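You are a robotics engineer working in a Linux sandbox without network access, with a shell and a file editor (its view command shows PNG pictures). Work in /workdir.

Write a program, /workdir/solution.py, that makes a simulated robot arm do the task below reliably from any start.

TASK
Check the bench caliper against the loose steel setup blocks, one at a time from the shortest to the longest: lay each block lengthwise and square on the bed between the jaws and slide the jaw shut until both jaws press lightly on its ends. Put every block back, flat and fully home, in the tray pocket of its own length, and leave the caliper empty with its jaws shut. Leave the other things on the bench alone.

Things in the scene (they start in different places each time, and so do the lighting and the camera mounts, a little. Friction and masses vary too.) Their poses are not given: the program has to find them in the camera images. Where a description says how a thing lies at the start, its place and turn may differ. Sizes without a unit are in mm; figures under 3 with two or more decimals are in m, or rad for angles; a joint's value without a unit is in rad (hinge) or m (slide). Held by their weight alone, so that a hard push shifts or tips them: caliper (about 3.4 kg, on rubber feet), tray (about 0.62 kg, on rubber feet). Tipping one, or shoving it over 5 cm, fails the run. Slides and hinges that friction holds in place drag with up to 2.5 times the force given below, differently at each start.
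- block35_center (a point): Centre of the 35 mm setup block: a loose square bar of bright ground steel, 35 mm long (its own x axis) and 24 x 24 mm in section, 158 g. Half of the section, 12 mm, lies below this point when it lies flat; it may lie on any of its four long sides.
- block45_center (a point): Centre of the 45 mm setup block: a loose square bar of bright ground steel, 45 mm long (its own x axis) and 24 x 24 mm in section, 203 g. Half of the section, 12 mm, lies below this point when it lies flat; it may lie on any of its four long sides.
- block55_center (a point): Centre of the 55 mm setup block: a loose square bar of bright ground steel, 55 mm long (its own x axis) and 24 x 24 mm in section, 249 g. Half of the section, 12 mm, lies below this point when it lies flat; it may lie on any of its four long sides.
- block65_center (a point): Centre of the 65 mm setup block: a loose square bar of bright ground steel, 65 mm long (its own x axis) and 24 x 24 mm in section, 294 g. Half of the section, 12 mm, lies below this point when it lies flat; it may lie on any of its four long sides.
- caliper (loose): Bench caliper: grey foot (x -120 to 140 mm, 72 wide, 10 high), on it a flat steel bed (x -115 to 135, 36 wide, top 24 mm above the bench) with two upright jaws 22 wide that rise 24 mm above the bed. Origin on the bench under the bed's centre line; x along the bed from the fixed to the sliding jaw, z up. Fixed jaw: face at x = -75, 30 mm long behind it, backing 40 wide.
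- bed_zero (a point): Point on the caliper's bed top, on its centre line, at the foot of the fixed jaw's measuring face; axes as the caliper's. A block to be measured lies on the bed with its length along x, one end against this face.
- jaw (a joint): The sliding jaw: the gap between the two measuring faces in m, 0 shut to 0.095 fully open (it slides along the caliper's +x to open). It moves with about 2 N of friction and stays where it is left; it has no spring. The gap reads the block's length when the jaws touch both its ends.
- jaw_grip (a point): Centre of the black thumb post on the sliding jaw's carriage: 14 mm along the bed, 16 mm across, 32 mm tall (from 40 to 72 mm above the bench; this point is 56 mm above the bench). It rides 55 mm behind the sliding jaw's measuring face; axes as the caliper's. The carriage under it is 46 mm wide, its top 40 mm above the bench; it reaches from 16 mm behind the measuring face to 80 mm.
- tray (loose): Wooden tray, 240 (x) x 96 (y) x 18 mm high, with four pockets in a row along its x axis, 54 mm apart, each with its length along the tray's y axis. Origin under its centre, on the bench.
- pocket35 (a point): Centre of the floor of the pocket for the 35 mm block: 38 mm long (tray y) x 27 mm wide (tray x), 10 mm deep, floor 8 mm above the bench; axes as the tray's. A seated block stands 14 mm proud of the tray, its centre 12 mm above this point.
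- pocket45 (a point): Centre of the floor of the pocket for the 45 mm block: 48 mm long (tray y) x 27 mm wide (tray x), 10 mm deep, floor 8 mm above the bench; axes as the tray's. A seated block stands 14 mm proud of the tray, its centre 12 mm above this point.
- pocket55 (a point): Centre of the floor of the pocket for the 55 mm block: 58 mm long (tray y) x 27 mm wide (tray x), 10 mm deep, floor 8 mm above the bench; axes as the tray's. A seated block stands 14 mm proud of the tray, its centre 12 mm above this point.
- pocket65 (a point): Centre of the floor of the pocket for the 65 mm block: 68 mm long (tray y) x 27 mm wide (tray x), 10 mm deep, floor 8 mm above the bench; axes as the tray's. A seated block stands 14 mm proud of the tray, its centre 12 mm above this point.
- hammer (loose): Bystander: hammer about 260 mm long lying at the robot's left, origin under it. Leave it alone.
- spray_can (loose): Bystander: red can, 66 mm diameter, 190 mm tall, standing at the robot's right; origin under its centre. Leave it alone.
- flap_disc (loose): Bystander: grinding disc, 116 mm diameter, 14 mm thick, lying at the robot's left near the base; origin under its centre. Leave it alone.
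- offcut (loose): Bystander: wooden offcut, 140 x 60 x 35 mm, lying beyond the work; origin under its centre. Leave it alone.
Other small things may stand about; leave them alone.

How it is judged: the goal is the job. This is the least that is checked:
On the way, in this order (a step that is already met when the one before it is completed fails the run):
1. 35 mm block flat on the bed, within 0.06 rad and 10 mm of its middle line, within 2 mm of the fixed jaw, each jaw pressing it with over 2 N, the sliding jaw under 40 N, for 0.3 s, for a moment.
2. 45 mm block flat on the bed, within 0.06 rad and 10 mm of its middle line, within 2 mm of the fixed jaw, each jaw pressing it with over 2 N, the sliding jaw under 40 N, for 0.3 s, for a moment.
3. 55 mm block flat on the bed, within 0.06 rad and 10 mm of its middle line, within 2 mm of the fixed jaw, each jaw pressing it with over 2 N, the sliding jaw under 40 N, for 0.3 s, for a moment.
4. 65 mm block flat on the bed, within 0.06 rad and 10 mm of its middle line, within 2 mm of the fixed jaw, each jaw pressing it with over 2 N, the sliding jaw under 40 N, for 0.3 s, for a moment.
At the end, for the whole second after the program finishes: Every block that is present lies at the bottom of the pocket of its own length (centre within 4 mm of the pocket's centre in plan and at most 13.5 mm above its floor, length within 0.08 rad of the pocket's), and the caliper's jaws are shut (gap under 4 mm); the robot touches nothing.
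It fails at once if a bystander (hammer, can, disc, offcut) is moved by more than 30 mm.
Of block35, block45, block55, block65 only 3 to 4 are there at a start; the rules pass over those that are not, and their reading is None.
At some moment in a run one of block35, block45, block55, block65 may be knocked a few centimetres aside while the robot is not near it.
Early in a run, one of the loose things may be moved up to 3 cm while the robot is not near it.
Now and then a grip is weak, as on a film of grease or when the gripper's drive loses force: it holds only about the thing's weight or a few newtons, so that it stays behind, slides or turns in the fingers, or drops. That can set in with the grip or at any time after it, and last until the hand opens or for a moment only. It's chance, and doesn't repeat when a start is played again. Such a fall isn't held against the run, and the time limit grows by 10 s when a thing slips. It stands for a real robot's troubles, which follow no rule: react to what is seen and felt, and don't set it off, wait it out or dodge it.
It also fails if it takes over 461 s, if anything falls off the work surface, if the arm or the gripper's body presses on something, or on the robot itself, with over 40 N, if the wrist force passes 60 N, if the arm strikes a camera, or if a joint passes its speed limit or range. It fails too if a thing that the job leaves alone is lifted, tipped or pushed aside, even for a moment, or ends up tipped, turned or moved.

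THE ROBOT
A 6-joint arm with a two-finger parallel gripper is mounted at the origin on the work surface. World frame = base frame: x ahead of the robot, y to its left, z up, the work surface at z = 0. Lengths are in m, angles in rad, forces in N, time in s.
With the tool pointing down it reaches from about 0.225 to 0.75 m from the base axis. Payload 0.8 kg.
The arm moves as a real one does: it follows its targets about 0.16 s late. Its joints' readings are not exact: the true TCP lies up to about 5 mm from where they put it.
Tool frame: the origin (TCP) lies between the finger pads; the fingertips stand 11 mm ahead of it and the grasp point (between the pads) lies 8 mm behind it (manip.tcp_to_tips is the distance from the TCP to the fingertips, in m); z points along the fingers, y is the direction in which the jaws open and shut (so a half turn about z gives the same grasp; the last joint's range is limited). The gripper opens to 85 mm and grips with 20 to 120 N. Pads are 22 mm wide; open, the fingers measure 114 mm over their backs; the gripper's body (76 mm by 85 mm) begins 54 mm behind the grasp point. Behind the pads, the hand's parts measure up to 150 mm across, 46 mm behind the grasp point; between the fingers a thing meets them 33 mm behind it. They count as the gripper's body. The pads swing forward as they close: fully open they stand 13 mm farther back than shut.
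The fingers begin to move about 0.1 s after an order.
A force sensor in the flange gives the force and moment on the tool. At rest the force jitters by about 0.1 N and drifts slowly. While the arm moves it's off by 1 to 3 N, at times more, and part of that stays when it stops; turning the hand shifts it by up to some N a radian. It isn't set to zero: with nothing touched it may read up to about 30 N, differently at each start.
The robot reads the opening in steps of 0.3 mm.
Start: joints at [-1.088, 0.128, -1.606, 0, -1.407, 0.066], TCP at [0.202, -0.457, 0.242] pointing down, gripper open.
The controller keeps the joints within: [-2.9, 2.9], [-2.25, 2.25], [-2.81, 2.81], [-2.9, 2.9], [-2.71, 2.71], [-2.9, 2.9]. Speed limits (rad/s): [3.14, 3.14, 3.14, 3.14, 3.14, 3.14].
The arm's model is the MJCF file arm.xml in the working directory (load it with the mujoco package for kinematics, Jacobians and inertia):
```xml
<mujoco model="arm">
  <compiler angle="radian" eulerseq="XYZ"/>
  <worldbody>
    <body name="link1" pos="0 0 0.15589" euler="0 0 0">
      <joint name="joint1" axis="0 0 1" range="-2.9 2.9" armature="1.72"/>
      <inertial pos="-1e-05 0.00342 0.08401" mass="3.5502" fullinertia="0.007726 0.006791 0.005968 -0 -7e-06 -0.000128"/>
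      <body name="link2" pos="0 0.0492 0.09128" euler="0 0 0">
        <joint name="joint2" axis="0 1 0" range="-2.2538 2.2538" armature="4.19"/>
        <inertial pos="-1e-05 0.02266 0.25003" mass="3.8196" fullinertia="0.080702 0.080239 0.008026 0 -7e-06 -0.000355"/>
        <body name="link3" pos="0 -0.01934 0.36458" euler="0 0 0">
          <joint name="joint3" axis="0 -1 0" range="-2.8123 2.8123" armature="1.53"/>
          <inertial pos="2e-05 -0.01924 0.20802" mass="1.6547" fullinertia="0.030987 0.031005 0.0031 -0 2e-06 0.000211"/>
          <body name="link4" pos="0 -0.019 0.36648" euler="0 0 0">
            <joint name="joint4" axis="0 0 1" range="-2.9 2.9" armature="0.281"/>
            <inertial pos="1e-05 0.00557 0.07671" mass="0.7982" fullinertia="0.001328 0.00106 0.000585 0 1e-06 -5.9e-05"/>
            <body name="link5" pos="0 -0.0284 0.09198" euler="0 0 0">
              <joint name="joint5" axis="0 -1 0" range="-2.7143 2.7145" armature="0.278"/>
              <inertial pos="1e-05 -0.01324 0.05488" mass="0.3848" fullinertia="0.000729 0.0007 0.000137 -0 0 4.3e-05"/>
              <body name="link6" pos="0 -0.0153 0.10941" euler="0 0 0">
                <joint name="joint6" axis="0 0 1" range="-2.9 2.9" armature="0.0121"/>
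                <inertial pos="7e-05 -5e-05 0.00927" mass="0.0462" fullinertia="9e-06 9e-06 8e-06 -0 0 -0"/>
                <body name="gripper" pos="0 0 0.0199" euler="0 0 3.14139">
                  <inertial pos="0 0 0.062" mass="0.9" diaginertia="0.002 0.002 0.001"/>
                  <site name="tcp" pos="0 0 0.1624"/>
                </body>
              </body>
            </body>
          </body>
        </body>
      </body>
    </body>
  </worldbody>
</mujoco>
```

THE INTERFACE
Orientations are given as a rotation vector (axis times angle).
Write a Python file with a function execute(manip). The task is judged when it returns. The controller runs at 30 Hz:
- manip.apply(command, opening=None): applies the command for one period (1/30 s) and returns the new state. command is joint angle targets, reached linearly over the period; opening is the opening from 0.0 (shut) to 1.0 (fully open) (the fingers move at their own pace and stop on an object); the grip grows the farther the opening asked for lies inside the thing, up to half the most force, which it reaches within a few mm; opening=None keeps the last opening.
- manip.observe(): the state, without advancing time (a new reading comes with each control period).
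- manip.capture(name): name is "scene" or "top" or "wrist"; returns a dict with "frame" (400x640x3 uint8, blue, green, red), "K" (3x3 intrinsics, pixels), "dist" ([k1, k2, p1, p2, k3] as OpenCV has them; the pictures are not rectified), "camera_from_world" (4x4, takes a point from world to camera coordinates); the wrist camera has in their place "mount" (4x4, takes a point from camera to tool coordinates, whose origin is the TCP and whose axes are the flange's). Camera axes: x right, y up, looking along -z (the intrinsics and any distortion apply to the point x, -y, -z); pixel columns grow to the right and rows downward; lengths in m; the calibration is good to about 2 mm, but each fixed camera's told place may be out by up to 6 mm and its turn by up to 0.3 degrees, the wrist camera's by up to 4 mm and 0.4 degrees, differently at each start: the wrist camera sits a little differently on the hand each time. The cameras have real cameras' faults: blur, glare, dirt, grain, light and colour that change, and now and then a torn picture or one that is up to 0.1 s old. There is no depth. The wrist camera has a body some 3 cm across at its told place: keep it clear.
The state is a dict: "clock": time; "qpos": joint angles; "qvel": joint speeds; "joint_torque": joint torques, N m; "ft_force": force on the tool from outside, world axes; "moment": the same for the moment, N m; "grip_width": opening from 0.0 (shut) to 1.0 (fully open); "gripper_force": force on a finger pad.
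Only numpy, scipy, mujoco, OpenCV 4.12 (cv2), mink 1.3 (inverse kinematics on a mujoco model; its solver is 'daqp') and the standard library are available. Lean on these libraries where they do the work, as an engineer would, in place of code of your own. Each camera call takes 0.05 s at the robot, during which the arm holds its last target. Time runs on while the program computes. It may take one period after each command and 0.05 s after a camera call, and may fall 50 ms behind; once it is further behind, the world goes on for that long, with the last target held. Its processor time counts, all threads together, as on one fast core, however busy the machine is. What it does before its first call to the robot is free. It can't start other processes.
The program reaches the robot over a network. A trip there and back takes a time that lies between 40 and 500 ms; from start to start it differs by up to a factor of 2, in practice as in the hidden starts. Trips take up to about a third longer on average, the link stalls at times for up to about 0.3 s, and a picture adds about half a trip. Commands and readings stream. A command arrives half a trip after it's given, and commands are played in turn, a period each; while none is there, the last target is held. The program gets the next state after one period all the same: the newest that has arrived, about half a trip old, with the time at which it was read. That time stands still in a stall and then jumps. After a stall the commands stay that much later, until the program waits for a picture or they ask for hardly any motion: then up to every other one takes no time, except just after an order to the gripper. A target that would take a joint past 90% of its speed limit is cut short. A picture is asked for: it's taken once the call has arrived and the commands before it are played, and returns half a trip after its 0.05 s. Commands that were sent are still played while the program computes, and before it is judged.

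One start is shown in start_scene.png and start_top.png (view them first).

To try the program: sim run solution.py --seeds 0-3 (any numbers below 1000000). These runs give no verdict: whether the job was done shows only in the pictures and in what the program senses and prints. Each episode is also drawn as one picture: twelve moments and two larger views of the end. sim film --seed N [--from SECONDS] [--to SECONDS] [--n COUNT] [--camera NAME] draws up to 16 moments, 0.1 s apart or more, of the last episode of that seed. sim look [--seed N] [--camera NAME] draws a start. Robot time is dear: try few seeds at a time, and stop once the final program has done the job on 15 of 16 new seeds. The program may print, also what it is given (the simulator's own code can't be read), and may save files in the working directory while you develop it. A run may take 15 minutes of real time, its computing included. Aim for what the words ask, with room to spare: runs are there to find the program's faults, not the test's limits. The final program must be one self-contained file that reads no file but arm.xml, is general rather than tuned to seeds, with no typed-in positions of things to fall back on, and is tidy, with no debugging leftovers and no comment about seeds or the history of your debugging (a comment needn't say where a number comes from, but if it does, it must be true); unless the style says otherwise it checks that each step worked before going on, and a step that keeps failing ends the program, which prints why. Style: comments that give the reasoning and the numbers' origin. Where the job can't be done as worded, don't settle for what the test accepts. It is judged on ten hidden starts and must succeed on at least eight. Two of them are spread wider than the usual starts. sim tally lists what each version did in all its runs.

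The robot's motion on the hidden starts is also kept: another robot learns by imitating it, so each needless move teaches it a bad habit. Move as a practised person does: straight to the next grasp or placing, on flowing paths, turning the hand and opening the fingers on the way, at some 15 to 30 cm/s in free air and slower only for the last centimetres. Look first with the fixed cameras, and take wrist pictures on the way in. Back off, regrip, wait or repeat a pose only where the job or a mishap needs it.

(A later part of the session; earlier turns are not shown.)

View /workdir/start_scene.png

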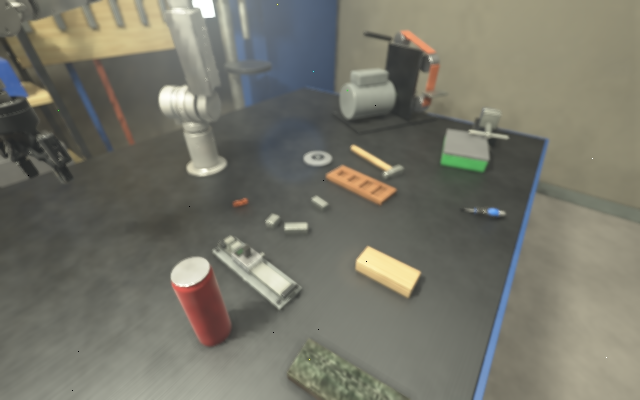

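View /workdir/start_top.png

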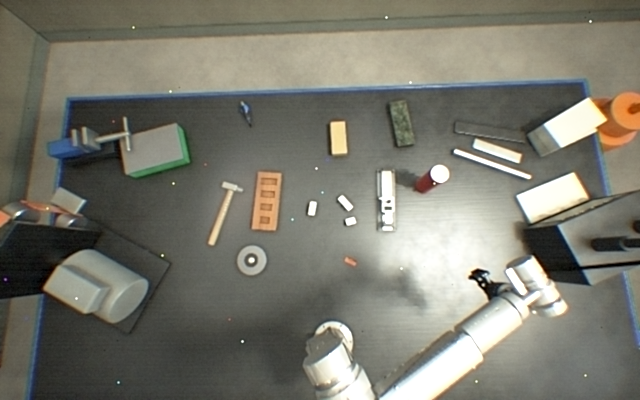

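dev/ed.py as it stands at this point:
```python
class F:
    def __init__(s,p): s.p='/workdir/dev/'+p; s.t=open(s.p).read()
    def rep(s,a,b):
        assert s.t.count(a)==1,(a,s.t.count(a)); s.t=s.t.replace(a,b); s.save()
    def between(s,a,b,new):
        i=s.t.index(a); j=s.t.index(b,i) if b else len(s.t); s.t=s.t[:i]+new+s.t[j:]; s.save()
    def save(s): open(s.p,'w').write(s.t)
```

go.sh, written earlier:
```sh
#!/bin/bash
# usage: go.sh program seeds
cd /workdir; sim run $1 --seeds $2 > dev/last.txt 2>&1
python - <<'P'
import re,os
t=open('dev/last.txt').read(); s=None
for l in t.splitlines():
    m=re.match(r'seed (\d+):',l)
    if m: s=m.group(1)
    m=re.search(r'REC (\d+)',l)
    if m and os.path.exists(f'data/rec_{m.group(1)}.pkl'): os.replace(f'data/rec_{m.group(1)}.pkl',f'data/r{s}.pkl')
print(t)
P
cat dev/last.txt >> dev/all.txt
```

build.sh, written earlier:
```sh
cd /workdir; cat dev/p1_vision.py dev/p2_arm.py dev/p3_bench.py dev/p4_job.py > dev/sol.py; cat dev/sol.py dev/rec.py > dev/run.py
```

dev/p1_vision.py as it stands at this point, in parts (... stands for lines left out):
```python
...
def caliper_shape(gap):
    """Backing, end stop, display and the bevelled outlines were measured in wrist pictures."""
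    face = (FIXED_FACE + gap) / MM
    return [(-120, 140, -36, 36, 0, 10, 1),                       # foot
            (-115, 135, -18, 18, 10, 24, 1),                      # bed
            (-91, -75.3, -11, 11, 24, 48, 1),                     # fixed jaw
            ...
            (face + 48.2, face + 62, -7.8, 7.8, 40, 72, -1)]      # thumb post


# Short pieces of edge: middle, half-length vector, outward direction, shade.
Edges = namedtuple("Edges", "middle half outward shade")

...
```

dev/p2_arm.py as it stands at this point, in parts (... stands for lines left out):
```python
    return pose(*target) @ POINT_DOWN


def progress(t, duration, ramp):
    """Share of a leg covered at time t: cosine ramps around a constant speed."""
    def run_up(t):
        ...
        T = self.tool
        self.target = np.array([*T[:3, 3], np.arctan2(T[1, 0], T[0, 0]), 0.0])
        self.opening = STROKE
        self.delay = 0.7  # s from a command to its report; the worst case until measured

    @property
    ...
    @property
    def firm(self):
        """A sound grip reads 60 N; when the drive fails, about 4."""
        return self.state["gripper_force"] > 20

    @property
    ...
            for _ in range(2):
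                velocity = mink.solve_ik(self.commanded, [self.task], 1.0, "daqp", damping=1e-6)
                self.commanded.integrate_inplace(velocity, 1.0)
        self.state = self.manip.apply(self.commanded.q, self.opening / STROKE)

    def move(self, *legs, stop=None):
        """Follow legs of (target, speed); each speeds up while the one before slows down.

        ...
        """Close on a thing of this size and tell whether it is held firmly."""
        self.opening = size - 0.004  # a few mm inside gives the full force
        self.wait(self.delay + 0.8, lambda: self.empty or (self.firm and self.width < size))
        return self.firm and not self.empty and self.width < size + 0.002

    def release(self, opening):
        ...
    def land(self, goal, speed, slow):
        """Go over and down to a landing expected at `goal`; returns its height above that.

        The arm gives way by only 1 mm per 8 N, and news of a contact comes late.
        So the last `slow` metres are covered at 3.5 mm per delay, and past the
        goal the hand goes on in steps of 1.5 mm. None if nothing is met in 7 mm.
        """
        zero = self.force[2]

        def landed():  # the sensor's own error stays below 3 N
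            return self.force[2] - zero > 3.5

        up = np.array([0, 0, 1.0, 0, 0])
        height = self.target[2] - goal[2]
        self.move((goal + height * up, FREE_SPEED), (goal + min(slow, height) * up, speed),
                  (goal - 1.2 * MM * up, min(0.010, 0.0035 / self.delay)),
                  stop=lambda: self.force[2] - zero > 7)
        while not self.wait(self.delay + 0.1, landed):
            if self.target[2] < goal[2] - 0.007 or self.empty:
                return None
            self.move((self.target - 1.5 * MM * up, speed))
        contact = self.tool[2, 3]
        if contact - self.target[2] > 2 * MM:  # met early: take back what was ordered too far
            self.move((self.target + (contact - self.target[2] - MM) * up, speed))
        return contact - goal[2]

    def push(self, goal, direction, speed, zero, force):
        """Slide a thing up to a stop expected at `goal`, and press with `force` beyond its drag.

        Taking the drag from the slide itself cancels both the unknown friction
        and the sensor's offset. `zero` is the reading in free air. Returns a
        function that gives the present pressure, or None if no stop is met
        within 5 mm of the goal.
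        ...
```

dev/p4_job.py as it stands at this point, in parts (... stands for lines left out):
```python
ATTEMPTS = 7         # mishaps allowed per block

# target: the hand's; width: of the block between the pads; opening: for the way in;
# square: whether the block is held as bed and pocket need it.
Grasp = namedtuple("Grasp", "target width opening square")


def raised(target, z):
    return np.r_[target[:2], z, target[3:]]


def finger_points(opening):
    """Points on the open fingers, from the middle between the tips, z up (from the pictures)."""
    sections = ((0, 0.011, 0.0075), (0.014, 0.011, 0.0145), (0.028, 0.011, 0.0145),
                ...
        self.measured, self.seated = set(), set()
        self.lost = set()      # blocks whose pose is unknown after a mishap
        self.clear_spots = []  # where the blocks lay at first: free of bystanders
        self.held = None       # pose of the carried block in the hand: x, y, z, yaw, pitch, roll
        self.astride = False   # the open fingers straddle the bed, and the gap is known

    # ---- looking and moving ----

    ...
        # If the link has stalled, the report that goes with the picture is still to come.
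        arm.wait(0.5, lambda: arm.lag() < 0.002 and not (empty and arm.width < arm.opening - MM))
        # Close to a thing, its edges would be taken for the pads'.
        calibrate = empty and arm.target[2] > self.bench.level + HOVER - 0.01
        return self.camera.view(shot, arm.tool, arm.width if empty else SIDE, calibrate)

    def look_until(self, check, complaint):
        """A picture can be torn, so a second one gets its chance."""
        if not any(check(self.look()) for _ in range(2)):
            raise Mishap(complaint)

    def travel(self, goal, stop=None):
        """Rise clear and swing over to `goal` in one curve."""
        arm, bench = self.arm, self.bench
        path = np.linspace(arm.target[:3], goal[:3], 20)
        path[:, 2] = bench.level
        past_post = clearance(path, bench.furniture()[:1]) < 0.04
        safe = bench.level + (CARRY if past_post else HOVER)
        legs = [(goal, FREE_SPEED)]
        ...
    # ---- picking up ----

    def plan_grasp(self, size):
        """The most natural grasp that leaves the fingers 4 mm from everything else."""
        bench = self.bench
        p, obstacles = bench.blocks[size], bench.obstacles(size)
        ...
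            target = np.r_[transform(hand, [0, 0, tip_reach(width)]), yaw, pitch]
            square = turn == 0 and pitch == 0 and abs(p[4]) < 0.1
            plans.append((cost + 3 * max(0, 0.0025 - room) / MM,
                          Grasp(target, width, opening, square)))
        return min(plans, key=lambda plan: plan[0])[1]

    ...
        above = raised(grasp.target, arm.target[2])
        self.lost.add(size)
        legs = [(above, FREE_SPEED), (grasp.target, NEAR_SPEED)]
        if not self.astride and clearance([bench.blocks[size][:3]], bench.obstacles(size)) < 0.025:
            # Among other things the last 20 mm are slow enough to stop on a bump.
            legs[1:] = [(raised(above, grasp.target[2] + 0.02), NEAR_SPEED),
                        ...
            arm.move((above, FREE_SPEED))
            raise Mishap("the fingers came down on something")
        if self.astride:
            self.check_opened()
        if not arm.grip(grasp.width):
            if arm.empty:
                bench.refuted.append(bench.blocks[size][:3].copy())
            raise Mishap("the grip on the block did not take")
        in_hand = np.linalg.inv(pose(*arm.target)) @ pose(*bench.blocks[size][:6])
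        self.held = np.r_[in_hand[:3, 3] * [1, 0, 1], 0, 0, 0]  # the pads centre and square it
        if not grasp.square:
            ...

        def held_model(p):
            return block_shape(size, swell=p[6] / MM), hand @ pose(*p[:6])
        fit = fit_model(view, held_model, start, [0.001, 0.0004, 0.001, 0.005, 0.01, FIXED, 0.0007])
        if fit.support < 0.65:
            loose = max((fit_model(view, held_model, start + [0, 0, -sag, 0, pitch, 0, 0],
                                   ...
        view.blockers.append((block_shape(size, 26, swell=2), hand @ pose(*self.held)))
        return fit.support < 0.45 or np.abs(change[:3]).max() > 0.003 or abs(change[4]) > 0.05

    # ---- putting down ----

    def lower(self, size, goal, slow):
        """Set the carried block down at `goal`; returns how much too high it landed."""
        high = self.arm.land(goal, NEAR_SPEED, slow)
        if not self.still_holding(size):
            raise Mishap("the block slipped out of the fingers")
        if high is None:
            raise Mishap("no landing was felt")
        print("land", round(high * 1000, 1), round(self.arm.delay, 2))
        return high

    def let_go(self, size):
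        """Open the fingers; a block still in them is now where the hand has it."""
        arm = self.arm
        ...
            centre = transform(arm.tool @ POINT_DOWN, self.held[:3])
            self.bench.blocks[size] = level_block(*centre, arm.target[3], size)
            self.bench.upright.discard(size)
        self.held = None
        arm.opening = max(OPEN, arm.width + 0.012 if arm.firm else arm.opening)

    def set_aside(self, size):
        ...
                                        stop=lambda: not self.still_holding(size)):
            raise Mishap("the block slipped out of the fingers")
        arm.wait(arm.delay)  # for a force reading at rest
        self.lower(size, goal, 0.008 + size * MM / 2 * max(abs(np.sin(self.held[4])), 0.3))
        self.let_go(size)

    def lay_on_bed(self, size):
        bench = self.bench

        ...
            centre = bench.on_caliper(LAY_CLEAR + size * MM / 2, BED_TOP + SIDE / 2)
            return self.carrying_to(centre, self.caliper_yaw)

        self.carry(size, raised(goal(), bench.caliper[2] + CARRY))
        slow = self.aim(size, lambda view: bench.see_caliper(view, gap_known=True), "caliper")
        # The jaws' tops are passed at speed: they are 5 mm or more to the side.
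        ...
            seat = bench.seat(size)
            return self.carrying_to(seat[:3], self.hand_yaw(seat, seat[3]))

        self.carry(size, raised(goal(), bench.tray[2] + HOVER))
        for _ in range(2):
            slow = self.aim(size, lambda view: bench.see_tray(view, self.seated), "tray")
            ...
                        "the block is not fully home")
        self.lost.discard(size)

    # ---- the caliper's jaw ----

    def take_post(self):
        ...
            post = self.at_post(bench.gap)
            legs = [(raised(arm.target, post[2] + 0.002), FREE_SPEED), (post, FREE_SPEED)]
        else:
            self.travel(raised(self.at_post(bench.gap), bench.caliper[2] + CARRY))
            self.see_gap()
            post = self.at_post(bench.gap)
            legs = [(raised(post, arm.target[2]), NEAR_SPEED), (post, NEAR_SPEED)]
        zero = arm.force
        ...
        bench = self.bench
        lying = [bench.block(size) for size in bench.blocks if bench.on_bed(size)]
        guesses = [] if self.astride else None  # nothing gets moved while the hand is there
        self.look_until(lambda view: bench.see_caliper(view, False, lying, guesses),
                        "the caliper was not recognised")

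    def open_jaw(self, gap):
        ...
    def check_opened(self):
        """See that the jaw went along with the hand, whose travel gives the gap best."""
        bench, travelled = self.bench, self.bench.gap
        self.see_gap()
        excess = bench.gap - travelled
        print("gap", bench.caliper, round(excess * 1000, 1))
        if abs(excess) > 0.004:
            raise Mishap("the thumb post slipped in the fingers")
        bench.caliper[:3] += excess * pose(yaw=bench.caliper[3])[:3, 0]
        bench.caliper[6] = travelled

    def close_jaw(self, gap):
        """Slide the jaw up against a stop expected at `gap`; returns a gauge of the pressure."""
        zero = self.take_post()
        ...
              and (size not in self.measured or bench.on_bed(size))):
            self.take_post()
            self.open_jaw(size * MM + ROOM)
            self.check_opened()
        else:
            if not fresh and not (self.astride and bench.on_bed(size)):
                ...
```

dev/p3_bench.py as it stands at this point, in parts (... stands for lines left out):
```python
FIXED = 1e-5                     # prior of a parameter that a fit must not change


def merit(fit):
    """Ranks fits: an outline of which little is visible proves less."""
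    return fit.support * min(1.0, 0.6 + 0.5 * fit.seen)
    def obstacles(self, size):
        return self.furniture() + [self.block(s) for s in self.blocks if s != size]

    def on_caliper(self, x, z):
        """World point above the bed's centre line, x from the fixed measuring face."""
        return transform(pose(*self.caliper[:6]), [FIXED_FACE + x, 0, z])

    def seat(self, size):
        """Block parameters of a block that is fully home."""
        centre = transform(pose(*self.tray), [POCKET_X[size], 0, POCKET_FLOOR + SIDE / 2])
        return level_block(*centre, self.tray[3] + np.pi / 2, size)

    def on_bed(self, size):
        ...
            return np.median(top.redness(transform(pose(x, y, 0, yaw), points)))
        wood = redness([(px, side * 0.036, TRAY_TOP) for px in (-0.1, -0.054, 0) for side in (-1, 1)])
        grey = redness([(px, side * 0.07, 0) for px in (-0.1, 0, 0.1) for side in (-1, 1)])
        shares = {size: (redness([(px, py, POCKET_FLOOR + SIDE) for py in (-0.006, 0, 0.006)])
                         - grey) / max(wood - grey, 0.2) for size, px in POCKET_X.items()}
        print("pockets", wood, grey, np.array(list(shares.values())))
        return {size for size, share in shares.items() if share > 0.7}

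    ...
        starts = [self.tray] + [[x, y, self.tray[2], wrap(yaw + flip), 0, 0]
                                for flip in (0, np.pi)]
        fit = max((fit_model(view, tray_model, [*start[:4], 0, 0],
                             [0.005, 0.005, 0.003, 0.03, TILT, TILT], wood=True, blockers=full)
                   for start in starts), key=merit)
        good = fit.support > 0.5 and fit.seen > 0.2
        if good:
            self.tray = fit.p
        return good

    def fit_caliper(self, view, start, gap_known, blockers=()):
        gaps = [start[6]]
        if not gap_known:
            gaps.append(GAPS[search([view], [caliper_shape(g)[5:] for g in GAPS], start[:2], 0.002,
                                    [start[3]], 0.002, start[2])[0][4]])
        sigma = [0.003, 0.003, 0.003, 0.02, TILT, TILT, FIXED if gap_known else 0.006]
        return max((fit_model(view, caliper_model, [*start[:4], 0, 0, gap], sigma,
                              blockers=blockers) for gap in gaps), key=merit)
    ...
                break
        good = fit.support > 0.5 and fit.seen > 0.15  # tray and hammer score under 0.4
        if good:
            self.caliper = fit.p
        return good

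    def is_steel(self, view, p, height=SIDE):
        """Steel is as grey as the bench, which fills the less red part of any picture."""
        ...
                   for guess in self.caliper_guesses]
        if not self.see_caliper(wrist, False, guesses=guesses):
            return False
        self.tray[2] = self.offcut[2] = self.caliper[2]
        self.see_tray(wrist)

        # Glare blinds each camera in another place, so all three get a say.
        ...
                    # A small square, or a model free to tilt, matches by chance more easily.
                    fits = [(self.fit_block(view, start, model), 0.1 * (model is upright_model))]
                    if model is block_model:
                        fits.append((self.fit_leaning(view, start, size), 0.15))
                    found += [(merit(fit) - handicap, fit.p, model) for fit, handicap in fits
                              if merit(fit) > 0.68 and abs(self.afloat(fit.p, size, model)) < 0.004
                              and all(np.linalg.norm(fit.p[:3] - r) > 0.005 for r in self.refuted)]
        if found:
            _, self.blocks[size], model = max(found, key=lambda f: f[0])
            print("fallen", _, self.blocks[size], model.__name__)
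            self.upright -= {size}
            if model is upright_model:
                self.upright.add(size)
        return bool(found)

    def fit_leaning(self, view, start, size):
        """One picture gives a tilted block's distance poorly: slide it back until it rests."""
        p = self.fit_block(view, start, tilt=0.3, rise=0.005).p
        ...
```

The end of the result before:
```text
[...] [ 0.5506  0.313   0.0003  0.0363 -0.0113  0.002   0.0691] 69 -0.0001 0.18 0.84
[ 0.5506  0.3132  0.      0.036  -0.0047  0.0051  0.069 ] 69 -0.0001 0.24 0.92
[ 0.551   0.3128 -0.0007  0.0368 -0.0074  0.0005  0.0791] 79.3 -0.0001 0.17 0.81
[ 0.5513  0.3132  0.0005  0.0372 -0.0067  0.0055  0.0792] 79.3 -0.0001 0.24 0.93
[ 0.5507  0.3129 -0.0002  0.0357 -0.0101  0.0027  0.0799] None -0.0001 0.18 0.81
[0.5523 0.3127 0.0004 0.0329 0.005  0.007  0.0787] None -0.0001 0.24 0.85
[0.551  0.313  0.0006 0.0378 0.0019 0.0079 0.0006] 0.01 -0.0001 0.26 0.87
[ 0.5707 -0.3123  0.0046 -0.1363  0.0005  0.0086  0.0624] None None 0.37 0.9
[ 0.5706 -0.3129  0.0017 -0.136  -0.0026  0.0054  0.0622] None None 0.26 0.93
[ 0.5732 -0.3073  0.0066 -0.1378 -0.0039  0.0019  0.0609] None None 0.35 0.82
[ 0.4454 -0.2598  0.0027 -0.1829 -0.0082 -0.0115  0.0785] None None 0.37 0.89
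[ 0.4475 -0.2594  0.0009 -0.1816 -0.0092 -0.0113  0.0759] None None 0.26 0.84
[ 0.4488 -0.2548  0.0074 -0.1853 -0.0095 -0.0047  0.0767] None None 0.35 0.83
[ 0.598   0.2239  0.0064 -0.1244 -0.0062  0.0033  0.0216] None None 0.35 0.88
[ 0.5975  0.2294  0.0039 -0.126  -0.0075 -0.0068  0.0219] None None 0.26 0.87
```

```bash
cd /workdir/dev; python - <<'E'
from ed import F
f=F('p1_vision.py')
f.between('    return [(-120, 140','# Short pieces','''    return [(-119.7, 139.7, -35.6, 35.6, 0, 10, 1),               # foot
            (-115, 135, -18, 18, 10, 24, 1),                      # bed
            (-91.2, -75.4, -11, 11, 24, 48, 1),                   # fixed jaw
            (-104.7, -85.5, -18.8, 18.8, 24, 39.2, -1),           # its backing
            (125.2, 136.9, -19, 19, 24, 33.3, -1),                # end stop
            (face + 0.2, face + 15.8, -10.8, 10.8, 24, 48, 1),    # sliding jaw
            (face + 17.3, face + 78.6, -21.8, 21.8, 14, 40, 1),   # carriage
            (face + 20.9, face + 41, -18.1, 18.1, 40, 41.9, -1),  # display
            (face + 48.1, face + 61.5, -7.7, 7.7, 40, 72, -1)]    # thumb post


''')
f=F('p2_arm.py')
f.rep('["gripper_force"] > 20','["gripper_force"] > 35')
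f.between("        The arm gives way by only","    def push",'''        The arm gives way by only 1 mm per 8 N, and news of a contact comes late.
        So the last `slow` metres are covered at 3.5 mm per delay, and past the
        goal the hand goes on in steps of 1.5 mm. None if nothing is met in 7 mm,
        or if a firm grip gives way, after which the load may hang lower.
        """
        zero, was_firm = self.force[2], self.firm

        def landed():  # the sensor's own error stays below 3 N
            return self.force[2] - zero > 3.5

        up = np.array([0, 0, 1.0, 0, 0])
        height = self.target[2] - goal[2]
        if not self.move((goal + height * up, FREE_SPEED), (goal + min(slow, height) * up, speed),
                         (goal - 1.5 * MM * up, min(0.010, 0.0035 / self.delay)),
                         stop=lambda: self.force[2] - zero > 7 or (was_firm and not self.firm)):
            if not landed():
                self.move((raised(self.target, max(self.target[2], goal[2] + 0.025)), FREE_SPEED))
                return None
        while not self.wait(self.delay + 0.1, landed):
            if self.target[2] < goal[2] - 0.007 or self.empty:
                return None
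            self.move((self.target - 1.5 * MM * up, speed))
        contact = self.tool[2, 3]
        if contact - self.target[2] > 2.5 * MM:  # met early: take back what was ordered too far
            self.move((raised(self.target, contact - MM), speed))
        return contact - goal[2]

''')
f.rep("def progress(",'''def raised(target, z):
    return np.r_[target[:2], z, target[3:]]


def progress(''')
f.rep('''self.opening / STROKE)
''','''self.opening / STROKE)
        self.faltered = self.faltered or not self.firm
''')
f.rep("        self.delay = 0.7 ","        self.faltered = False  # the present grip has been weak at some moment\n        self.delay = 0.7 ")
f.rep("        return self.firm and not","        self.faltered = False\n        return self.firm and not")

f=F('p3_bench.py')
f.between('''    @property
    def level''','''    @property
    def gap''','')
f.rep("        yaws = np","        self.level = 0.0       # the bench's height, which is the same all over within 1 mm\n        self.levels_seen = []\n        yaws = np")
f.rep('''        return transform(pose(*self.caliper[:6]), [FIXED_FACE + x, 0, z])
''','''        return raised(transform(pose(*self.caliper[:6]), [FIXED_FACE + x, 0, z]), self.level + z)
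''')
f.rep('''        centre = transform(pose(*self.tray), [POCKET_X[size], 0, POCKET_FLOOR + SIDE / 2])
        return level_block(*centre, self''','''        x, y, _ = transform(pose(*self.tray), [POCKET_X[size], 0, TRAY_TOP])
        return level_block(x, y, self.level + POCKET_FLOOR + SIDE / 2, self''')
f.rep('''    def on_caliper(''','''    def update_level(self):
        """Adopt the level seen from close up. Only with an empty hand: as long as
        picking and placing assume the same level, its error cancels."""
        if self.levels_seen:
            change = np.mean(self.levels_seen) - self.level
            self.level += change
            for p in self.blocks.values():
                p[2] += change

    def on_caliper(''')
f.rep('''def merit(fit)''','''def height_prior(view):
    """Only a close picture gives a thing's height better than the joints' 5 mm do."""
    return 0.003 if view.eye[2] < 0.3 else FIXED


def merit(fit)''')
f.rep("[0.005, 0.005, 0.003, 0.03, TILT, TILT], wood=True, blockers=full)","[0.005, 0.005, height_prior(view), 0.03, TILT, TILT],\n                             wood=True, blockers=full)")
f.rep("[0.003, 0.003, 0.003, 0.02, TILT","[0.003, 0.003, height_prior(view), 0.02, TILT")
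f.rep("            self.tray = fit.p\n","            self.tray = fit.p\n            self.levels_seen += [fit.p[2]] * (height_prior(view) > FIXED)\n")
f.rep("            self.caliper = fit.p\n","            self.caliper = fit.p\n            self.levels_seen += [fit.p[2]] * (height_prior(view) > FIXED)\n")
f.t=f.t.replace("            self.levels_seen += [fit.p[2]] * (height_prior(view) > FIXED)\n","            if height_prior(view) > FIXED:\n                self.levels_seen.append(fit.p[2])\n")
f.rep("        self.tray[2] = self.offcut[2] = self.caliper[2]\n","")
f.between("        shares = {","        print(\"pockets",'''        # The tray's place in this picture is good to a pixel or so: take the greyest of three.
        shares = {size: (min(redness([(px + dx, py, POCKET_FLOOR + SIDE) for py in (-0.006, 0, 0.006)])
                             for dx in (-0.005, 0, 0.005)) - grey) / max(wood - grey, 0.2)
                  for size, px in POCKET_X.items()}
''')
f.rep('''            _, self.blocks[size], model = max(found, key=lambda f: f[0])
''','''            _, p, model = max(found, key=lambda f: f[0])
            self.blocks[size] = self.resting(view, p, size, model)
''')
f.rep("fits.append((self.fit_leaning(view, start, size), 0.15))","""rough = self.fit_block(view, start, tilt=0.3, rise=0.005)
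                        if rough.support > 0.6:
                            start = self.resting(view, rough.p, size, model)
                            fits.append((self.fit_block(view, start, tilt=0.1), 0.15))""")
f.between("    def fit_leaning",None,'''    def resting(self, view, p, size, model):
        """One picture gives a block's distance poorly: slide it along the ray until it rests."""
        ray = np.r_[view.eye - p[:3], np.zeros(5)] / (view.eye[2] - p[2])
        for _ in range(3):
            p = p - ray * np.clip(self.afloat(p, size, model), -0.004, 0.004)
        return p
''')

f=F('p4_job.py')
f.between("def raised","def finger_points","")
f.t=f.t.replace("bench.caliper[2] +","bench.level +").replace("bench.tray[2] +","bench.level +")
f.rep('''# square: whether the block is held as bed and pocket need it.
Grasp = namedtuple("Grasp", "target width opening square")''','''# square: whether the block is held as bed and pocket need it; room: around the fingers.
Grasp = namedtuple("Grasp", "target width opening square room")''')
f.rep("opening, square)))","opening, square, room)))")
f.rep("leaves the fingers 4 mm","leaves the fingers 2.5 mm")
f.between("        if not self.astride and clearance","            legs[1:]",'''        if grasp.room < 0.003 or not grasp.square:
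            # In a tight spot the last 20 mm are slow enough to stop on a bump.
''')
f.rep('''            self.check_opened()
        if not arm.grip''','''            bench.see_block(self.check_opened(), size, 0.004)
        if not arm.grip''')
f.rep("np.linalg.inv(pose(*arm.target)) @","np.linalg.inv(arm.tool @ POINT_DOWN) @")
f.between("        fit = fit_model(view, held_model, start, [","    # ---- putting down",'''        fit = fit_model(view, held_model, start, [0.001, 0.0004, FIXED, 0.005, 0.01, FIXED, 0.0007])
        # To this camera a block that has sunk 4 mm looks as if it were 2 mm farther forward.
        suspect = self.arm.faltered or fit.support < 0.6 or abs(fit.p[0] - start[0]) > 0.0018
        if suspect:
            fits = [fit_model(view, held_model, start + [0, 0, -sag, 0, pitch, 0, 0],
                              [0.0005 + 0.004 * abs(pitch), 0.0004, 0.003, 0.005, 0.1, FIXED, 0.0007],
                              (8, 4, 2))
                    for sag in (0, 0.005, 0.01) for pitch in (0, -0.3, 0.3, -0.7, 0.7)]
            fit = max(fits, key=lambda fit: merit(fit) - 0.2 * abs(fit.p[4]))
        print("held", fit.p, (fit.p - start)[:3], round(fit.support, 2), "SUSPECT" * bool(suspect))
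        if fit.support > 0.45:
            self.held = fit.p[:6]
        view.blockers.append((block_shape(size, 26, swell=2), hand @ pose(*self.held)))
        return suspect

''')
f.between("    def lower(","    def let_go",'''    def lower(self, size, goal, slow):
        """Set the carried block down at `goal`; returns how much too high it landed, or None."""
        high = self.arm.land(goal, NEAR_SPEED, slow)
        if not self.still_holding(size):
            raise Mishap("the block slipped out of the fingers")
        print("land", high and round(high * 1000, 1), round(self.arm.delay, 2), round(self.bench.level * 1000, 1))
        return high

''')
f.rep("        self.held = None\n        arm.opening","        self.held = None\n        self.bench.update_level()\n        arm.opening")
f.rep('''        self.lower(size, goal, 0.008 + size * MM / 2 * max(abs(np.sin(self.held[4])), 0.3))
''','''        slow = 0.008 + size * MM / 2 * max(abs(np.sin(self.held[4])), 0.3)  # an end may hang low
        if self.lower(size, goal, slow) is None:
            self.lower(size, goal, slow)
''')
f.between("    def lay_on_bed","    # ---- the caliper's jaw",'''    def deliver(self, size, goal, hover, see_target, slow):
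        """Carry the block to goal() and set it down there, slowly for the last `slow` metres.

        Block and target are seen in one picture, so that the camera's errors cancel.
        """
        arm = self.arm
        self.carry(size, raised(goal(), self.bench.level + hover))
        for _ in range(3):
            view = self.look()
            slipped = self.see_held(view, size)
            if not arm.firm or abs(self.held[4]) > 0.1 or self.held[2] < -0.018:
                trouble = "the block turned or slid in the fingers"
                break
            if not see_target(view):
                trouble = "the place for the block was not recognised"
                continue
            high = self.lower(size, goal(), slow + 0.008 * slipped)
            if high is not None and high < 0.006:  # a pocket's rim is at 10 mm, a jaw's top at 24
                self.let_go(size)
                return
            trouble = "the block did not get down into its place"
            print(f"{size} mm block: no proper landing, aiming again.")
            arm.move((raised(arm.target, self.bench.level + hover), NEAR_SPEED))
        self.set_aside(size)
        raise Mishap(trouble)

    def lay_on_bed(self, size):
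        bench = self.bench

        def goal():
            centre = bench.on_caliper(LAY_CLEAR + size * MM / 2, BED_TOP + SIDE / 2)
            return self.carrying_to(centre, self.caliper_yaw)

        # The jaws' tops are passed at speed: they are 5 mm or more to the side.
        self.deliver(size, goal, CARRY, lambda view: bench.see_caliper(view, True), 0.003)
        bench.blocks[size][2] = bench.level + BED_TOP + SIDE / 2
        self.look_until(lambda view: bench.see_block(view, size, 0.006) and bench.on_bed(size),
                        "the block does not lie square on the bed")
        self.lost.discard(size)
        self.astride = True

    def put_in_pocket(self, size):
        bench = self.bench

        def goal():
            seat = bench.seat(size)
            return self.carrying_to(seat[:3], self.hand_yaw(seat, seat[3]))

        # Slow from 2 mm above the rim, which is 10 mm above the floor.
        self.deliver(size, goal, HOVER, lambda view: bench.see_tray(view, self.seated), 0.012)
        bench.blocks[size][2] = bench.seat(size)[2]
        self.look_until(lambda view: bench.see_block(view, size, 0.006) and bench.in_pocket(size),
                        "the block is not fully home")
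        print("seat", (bench.blocks[size] - bench.seat(size))[:4])
        self.lost.discard(size)

''')
f.between("    def look_until","    def travel",'''    def look_until(self, check, complaint):
        """Return a picture that passes the check; one can be torn, so a second gets its chance."""
        for _ in range(2):
            view = self.look()
            if check(view):
                return view
            print("retry:", complaint)
        raise Mishap(complaint)

''')
f.rep('''        self.look_until(lambda view: bench.see_caliper(view, False, lying, guesses),
                        "the''','''        return self.look_until(lambda view: bench.see_caliper(view, False, lying, guesses),
                               "the''')
f.rep("        self.see_gap()\n        excess","        view = self.see_gap()\n        excess")
f.rep("        bench.caliper[6] = travelled\n","        bench.caliper[6] = travelled\n        return view\n")
E
cd ..; sh dev/build.sh; time dev/go.sh dev/run.py 4-6
```

```text
seed 4: ran (125.6 s, 0.84 s of it while the program computed)
  peaks (forces smoothed over 0.04 s; joint_speed as a share of its limit): {'wrist_N': 11.31, 'joint_speed': 0.62}
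  printed:
    [4.9 #2] survey [ 0.5848 -0.213   0.     -0.1614 -0.0025 -0.0009  0.0233] [ 0.5647  0.206   0.     -0.1198 -0.0019  0.002 ] [-0.0019 -0.0007 -0.0014] set() [1.9097 1.902  1.8565 1.8518 0.412  0.4073] [35, 45, 55, 65]
    [10.7 #4] gap [ 0.5814 -0.2149 -0.0009 -0.1576  0.0026 -0.003   0.048 ] -0.0
    [17.3 #6] held [-0.0006 -0.     -0.0071  0.0008 -0.0009 -0.     -0.001 ] [-0.0002 -0.     -0.    ] 0.89 
    [19.1 #6] land 0.5 0.56 0.0
    [23.9 #7] press 0.0009300527437243024 0.0027736847485448106 [4.3 3.8 2.4 3.3 3.1] 3.984030935583955
    [24.2 #7] held at 3.97623296085725
    [27.0 #8] gap [ 0.5811 -0.2141 -0.0001 -0.1592 -0.0078 -0.0052  0.0586] 0.6
    [30.9 #9] held [-0.0016 -0.0001 -0.0121  0.0001  0.0007 -0.     -0.0003] [ 0.0002 -0.0001 -0.    ] 0.89 
    [34.1 #9] land -0.1 0.57 -0.9
    [35.0 #10] seat [-0.0005 -0.0007  0.     -3.156 ]
    [41.9 #12] held [-0.0008  0.     -0.0071  0.0017 -0.0002  0.     -0.0012] [-0.0008  0.      0.    ] 0.98 
    [43.7 #12] land 0.5 0.58 -0.3
    [48.6 #13] press 0.0008039989020650009 0.004243415989418583 [3.8 3.7 3.  2.7 2.7 2.7 2.6] 3.728260731284161
    [49.0 #13] held at 4.120005752230291
    [51.8 #14] gap [ 0.5807 -0.214  -0.0007 -0.1603 -0.0106 -0.0065  0.0706] 2.6
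    [55.6 #15] held [-0.0015 -0.0001 -0.0122 -0.0009  0.0002  0.     -0.0004] [ 0.0001 -0.0001 -0.    ] 0.84 
    [58.9 #15] land -0.3 0.58 -0.4
    [59.8 #16] seat [-0.0006 -0.0004  0.0001 -3.1589]
    [67.0 #18] held [ 0.      0.     -0.007   0.001   0.0041 -0.     -0.0012] [-0.0002  0.     -0.    ] 0.98 
    [68.9 #18] land 0.3 0.55 -0.3
    [74.5 #19] press 0.002121529552358776 0.006215768016595025 [2.9 2.3 2.2 2.8 3.  2.7 3.4 3.4] 4.180521942565907
    [75.0 #19] held at 7.19960869948678
    [77.9 #20] gap [ 0.5807 -0.2141 -0.001  -0.1601 -0.011  -0.0045  0.0818] 3.8
    [81.8 #21] held [-0.0025 -0.0003 -0.0121 -0.0027  0.0005  0.     -0.0004] [ 0.0002 -0.0003 -0.    ] 0.87 
    [84.9 #21] land -0.2 0.57 -0.3
    [85.8 #22] seat [-0.0004 -0.0005  0.0001 -0.0126]
    [92.9 #24] held [-0.0001  0.0001 -0.007   0.0018  0.     -0.     -0.0014] [ 0.0003  0.0001 -0.    ] 0.98 
    [94.9 #24] land -0.2 0.59 -0.3
    [100.7 #25] press 0.003150277328310319 0.006232981622259958 [2.9 3.7 2.8 2.7 3.1] 4.719641810064269
    [101.0 #25] held at 7.586748730985848
    [103.7 #26] gap [ 0.5807 -0.2142 -0.0006 -0.1593 -0.0064 -0.0068  0.0813] 3.3
    [107.5 #27] held [-0.0046 -0.0005 -0.013  -0.0068 -0.0311  0.      0.0004] [-0.0044 -0.0005 -0.0013] 0.91 SUSPECT
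    [112.8 #27] land -1.2 0.57 -0.4
    [113.7 #28] seat [-0.0001 -0.0005  0.0001 -0.0054]
    [121.6 #29] press 0.00046908021375455505 0.004168324243761508 [3.  3.1 4.  3.5 3.5 3.7 4.1 4.  3.4 4.  4.6 3.7 2.9 3.3 2.7 2.7 3.1 2.6 2.8 2.6] 3.7965935562271067
    [123.4 #30] gap [ 0.5812 -0.2148  0.0003 -0.1584 -0.0003 -0.0045  0.0007]
    [124.0 #31] pockets 0.5217229 0.14200202 [0.2347 0.1745 0.1695 0.1643]
    [124.0 #31] Checked and put away: [35, 45, 55, 65] mm. The caliper is shut.
    REC 3831992
seed 5: ran (113.37 s, 1.26 s of it while the program computed)
  peaks (forces smoothed over 0.04 s; joint_speed as a share of its limit): {'wrist_N': 15.56, 'joint_speed': 0.62}
  printed:
    [4.8 #2] survey [ 0.5845  0.197  -0.     -0.0823  0.0025 -0.0002  0.0052] [ 0.5045 -0.2275  0.     -0.1875  0.0037 -0.0095] [-0.0038 -0.0016 -0.0007] set() [1.7631 1.7056 1.5858 1.5854 0.2394 0.1553] [35, 45, 55, 65]
    [10.3 #4] gap [ 0.5819  0.1988  0.0001 -0.0818  0.0025 -0.0015  0.0472] -0.8
    [16.3 #6] held [-0.0004  0.0002 -0.0071 -0.0004 -0.0024 -0.     -0.0013] [-0.0002  0.0002 -0.    ] 0.96 
    [18.0 #6] land 0.3 0.47 0.0
    [21.4 #7] press -0.000568102237798369 0.0020500000000000284 [5.9 5.6 5.1 5.8 6.1] 4.0706971232985305
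    [21.8 #7] held at 5.502816293839728
    [24.4 #8] gap [ 0.5819  0.1998 -0.     -0.0836 -0.0116 -0.0026  0.0559] -2.1
    [28.1 #9] held [ 0.0008 -0.0002 -0.0121  0.      0.0016  0.     -0.0003] [ 0.0009 -0.0002 -0.    ] 0.93 
    [30.8 #9] land 0.1 0.5 -0.3
    [31.7 #10] seat [-0.0007  0.0003 -0.0004 -0.0006]
    [38.5 #12] held [-0.0011  0.0003 -0.0071 -0.0011 -0.003  -0.     -0.0013] [-0.0008  0.0003 -0.    ] 0.91 
    [40.3 #12] land 0.5 0.6 -0.1
    [43.6 #13] press -0.0018840302718971793 0.0020500000000000193 [ 6.1  5.6  4.5  5.3  7.6 10. ] 4.280611303584181
    [43.9 #13] held at 6.153872740355989
    [46.7 #14] gap [ 0.5818  0.1999 -0.0002 -0.0843 -0.0129 -0.0021  0.065 ] -3.0
    [50.4 #15] held [ 0.0028 -0.0001 -0.012   0.002   0.0032  0.     -0.001 ] [ 0.001  -0.0001 -0.    ] 0.88 
    [53.2 #15] land 0.1 0.51 -0.1
    [54.0 #16] seat [-0.0006  0.0001 -0.0005  0.0084]
    [60.4 #18] held [-0.0008  0.0002 -0.0071 -0.0017 -0.004  -0.     -0.0011] [-0.0005  0.0002 -0.    ] 0.87 
    [62.2 #18] land -0.1 0.49 -0.0
    [65.4 #19] press -0.0029198639572381234 0.0020500000000000422 [5.1 4.1 4.7 4.5] 5.045319440738716
    [65.7 #19] held at 4.721947516308111
    [68.4 #20] gap [ 0.5805  0.1999 -0.0004 -0.0839 -0.013  -0.0054  0.0755] -2.5
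    [69.7 #20] 55 mm block: the block slipped out of the fingers.
    [71.7 #21] fallen 0.7676107089341039 [ 0.5346  0.204   0.0369 -0.1046 -0.0423  0.0257  0.055   0.    ] block_model
    [76.2 #22] held [ 0.0001 -0.0001 -0.0126  0.0027  0.0025  0.     -0.0015] [ 0.0004 -0.0001 -0.    ] 0.95 
    [79.3 #22] land 1.1 0.54 0.0
    [80.1 #23] seat [-0.0008 -0.0005 -0.0005  0.0006]
    [86.7 #25] held [-0.0017  0.0001 -0.0071 -0.0032 -0.0003 -0.     -0.0011] [-0.0016  0.0001  0.    ] 0.9 
    [88.4 #25] land 0.5 0.52 -0.0
    [91.7 #26] press -0.0027630796998279325 0.0020500000000000526 [5.1 4.6 4.9 4.7 4.7 9.8] 5.167254876725895
    [92.0 #26] held at 8.90562113180839
    [94.6 #27] gap [ 0.5805  0.1999 -0.0004 -0.0835 -0.0142 -0.0008  0.0752] -2.8
    [98.4 #28] held [ 0.0031  0.0001 -0.0119  0.0026  0.0062 -0.     -0.0016] [ 0.0009  0.0001 -0.    ] 0.96 
    [101.2 #28] land 0.0 0.5 -0.0
    [102.1 #29] seat [-0.0003  0.     -0.0005 -0.0043]
    [109.7 #30] press 4.191878646132727e-05 0.0027190781256672273 [5.8 4.9 5.6 5.1 4.9 5.1 5.5 5.1 5.1 5.9 4.7 4.5 4.6 4.2 4.4 4.7 4.8 4.9 4.8] 3.947291440848474
    [111.4 #31] gap [ 0.581   0.1996 -0.0002 -0.0841 -0.0063  0.0009  0.0007]
    [111.8 #32] pockets 0.2879399 -0.09508897 [0.4027 0.3795 0.2883 0.2915]
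    [111.8 #32] Checked and put away: [35, 45, 55, 65] mm. The caliper is shut.
    REC 3595904
seed 6: ran (116.27 s, 1.23 s of it while the program computed)
  peaks (forces smoothed over 0.04 s; joint_speed as a share of its limit): {'wrist_N': 12.08, 'joint_speed': 0.42}
  printed:
    [4.3 #2] survey [ 0.5825 -0.3003  0.     -0.0467 -0.0015 -0.0036  0.0162] [ 0.6148  0.1926 -0.     -0.0621 -0.0057  0.0054] [-0.0008 -0.0019  0.0039] set() [1.962  1.9397 1.8423 1.7486 0.1227 0.1142] [35, 45, 55, 65]
    [9.6 #4] gap [ 0.5798 -0.3004 -0.0019 -0.044  -0.002  -0.0004  0.0463] -1.7
    [17.3 #6] held [-0.0006 -0.0002 -0.007  -0.0012  0.0011  0.     -0.0005] [-0.0003 -0.0002 -0.    ] 0.91 
    [19.0 #6] land 0.1 0.44 0.0
    [23.3 #7] press 0.0005311322212086082 0.002596983445967282 [5.3 4.6 3.8 4.7 5.1] 3.7690225142852043
    [23.6 #7] held at 4.0116421393266535
    [26.2 #8] gap [ 0.5782 -0.3004 -0.0012 -0.046  -0.0048 -0.0053  0.0572] -0.8
    [30.1 #9] held [-0.0009  0.0002 -0.012  -0.     -0.0023 -0.     -0.0005] [ 0.0001  0.0002 -0.    ] 0.94 
    [32.7 #9] land -0.2 0.44 -1.6
    [33.5 #10] seat [-0.0005  0.0004 -0.0003 -0.0033]
    [39.8 #12] held [-0.      0.0004 -0.007   0.0015  0.0017 -0.     -0.0012] [ 0.0004  0.0004 -0.    ] 0.89 
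    [41.6 #12] land -0.1 0.44 -1.2
    [44.9 #13] press -0.0006003879111790615 0.0020499999999999603 [5.5 4.6 4.6 5.1 5.2 6. ] 3.8088219784989157
    [45.2 #13] held at 5.394832521742124
    [47.9 #14] gap [ 0.5783 -0.3004 -0.0011 -0.0453 -0.0044 -0.0053  0.066 ] -2.0
    [51.7 #15] held [-0.      0.0005 -0.0122  0.002   0.0018 -0.     -0.0008] [0.0001 0.0005 0.    ] 0.96 
    [54.2 #15] land -0.4 0.44 -1.2
    [55.0 #16] seat [-0.0002  0.0003 -0.0003 -0.0013]
    [62.0 #18] held [ 0.0007  0.0003 -0.0071  0.0003  0.0023 -0.     -0.0013] [ 0.0005  0.0003 -0.    ] 0.93 
    [63.6 #18] land 0.6 0.46 -1.1
    [67.0 #19] press -0.0017783560603401663 0.0020500000000000305 [5.1 4.8 5.5 5.5 5.2 5.3 7.  9. ] 3.634560641398986
    [67.3 #19] held at 5.1424925913992405
    [70.0 #20] gap [ 0.5783 -0.3004 -0.0022 -0.0458 -0.0069 -0.0047  0.0767] -1.3
    [71.2 #20] 55 mm block: the block slipped out of the fingers.
    [73.1 #21] fallen 0.8702743978033167 [ 0.5305 -0.2972  0.0338 -0.0416  0.      0.      0.055   0.    ] block_model
    [77.8 #22] held [-0.0003  0.0006 -0.0126  0.0007  0.0007 -0.     -0.0008] [0.     0.0006 0.    ] 0.95 
    [80.6 #22] land -1.0 0.46 -1.1
    [81.4 #23] seat [ 0.      0.0006 -0.0004 -0.0009]
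    [88.2 #25] held [ 0.0005  0.0004 -0.0071 -0.0007  0.0029 -0.     -0.0016] [ 0.0003  0.0004 -0.    ] 0.93 
    [89.9 #25] land 0.4 0.45 -1.1
    [94.0 #26] press -0.0014087480575100373 0.002461060542024575 [5.9 5.5 5.5 5.6 5.2 5.3 5.  5.  5.  5. ] 3.790445922185911
    [94.4 #26] held at 4.17901536163981
    [96.9 #27] gap [ 0.5779 -0.3004 -0.0013 -0.0457 -0.0069 -0.0049  0.0773] -0.7
    [100.7 #28] held [ 0.0011  0.0007 -0.0124  0.001   0.0048 -0.     -0.0012] [0.0004 0.0007 0.    ] 0.96 
    [104.1 #28] land -0.7 0.6 -1.1
    [104.9 #29] seat [ 0.      0.0003 -0.0004 -0.0017]
    [112.5 #30] press 0.00045146089980492316 0.0028204532660047825 [5.1 4.6 4.6 4.3 4.8 4.7 4.3 5.3 5.3 4.2 5.  4.9 4.7 4.5 4.5 4.2 4.7 4.6 4.4] 3.810402649845903
    [114.2 #31] gap [ 0.5781 -0.3007 -0.0008 -0.0448 -0.0039 -0.0013  0.001 ]
    [114.7 #32] pockets 0.4745375 0.15353423 [-0.026  -0.0979 -0.1536 -0.1132]
    [114.7 #32] Checked and put away: [35, 45, 55, 65] mm. The caliper is shut.
    REC 1608111
seed 4 drawn, picture: /workdir/pics/film_15_4.png
seed 5 drawn, picture: /workdir/pics/film_15_5.png
seed 6 drawn, picture: /workdir/pics/film_15_6.png
3 run


real	3m49.868s
user	0m0.094s
sys	0m0.036s
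```

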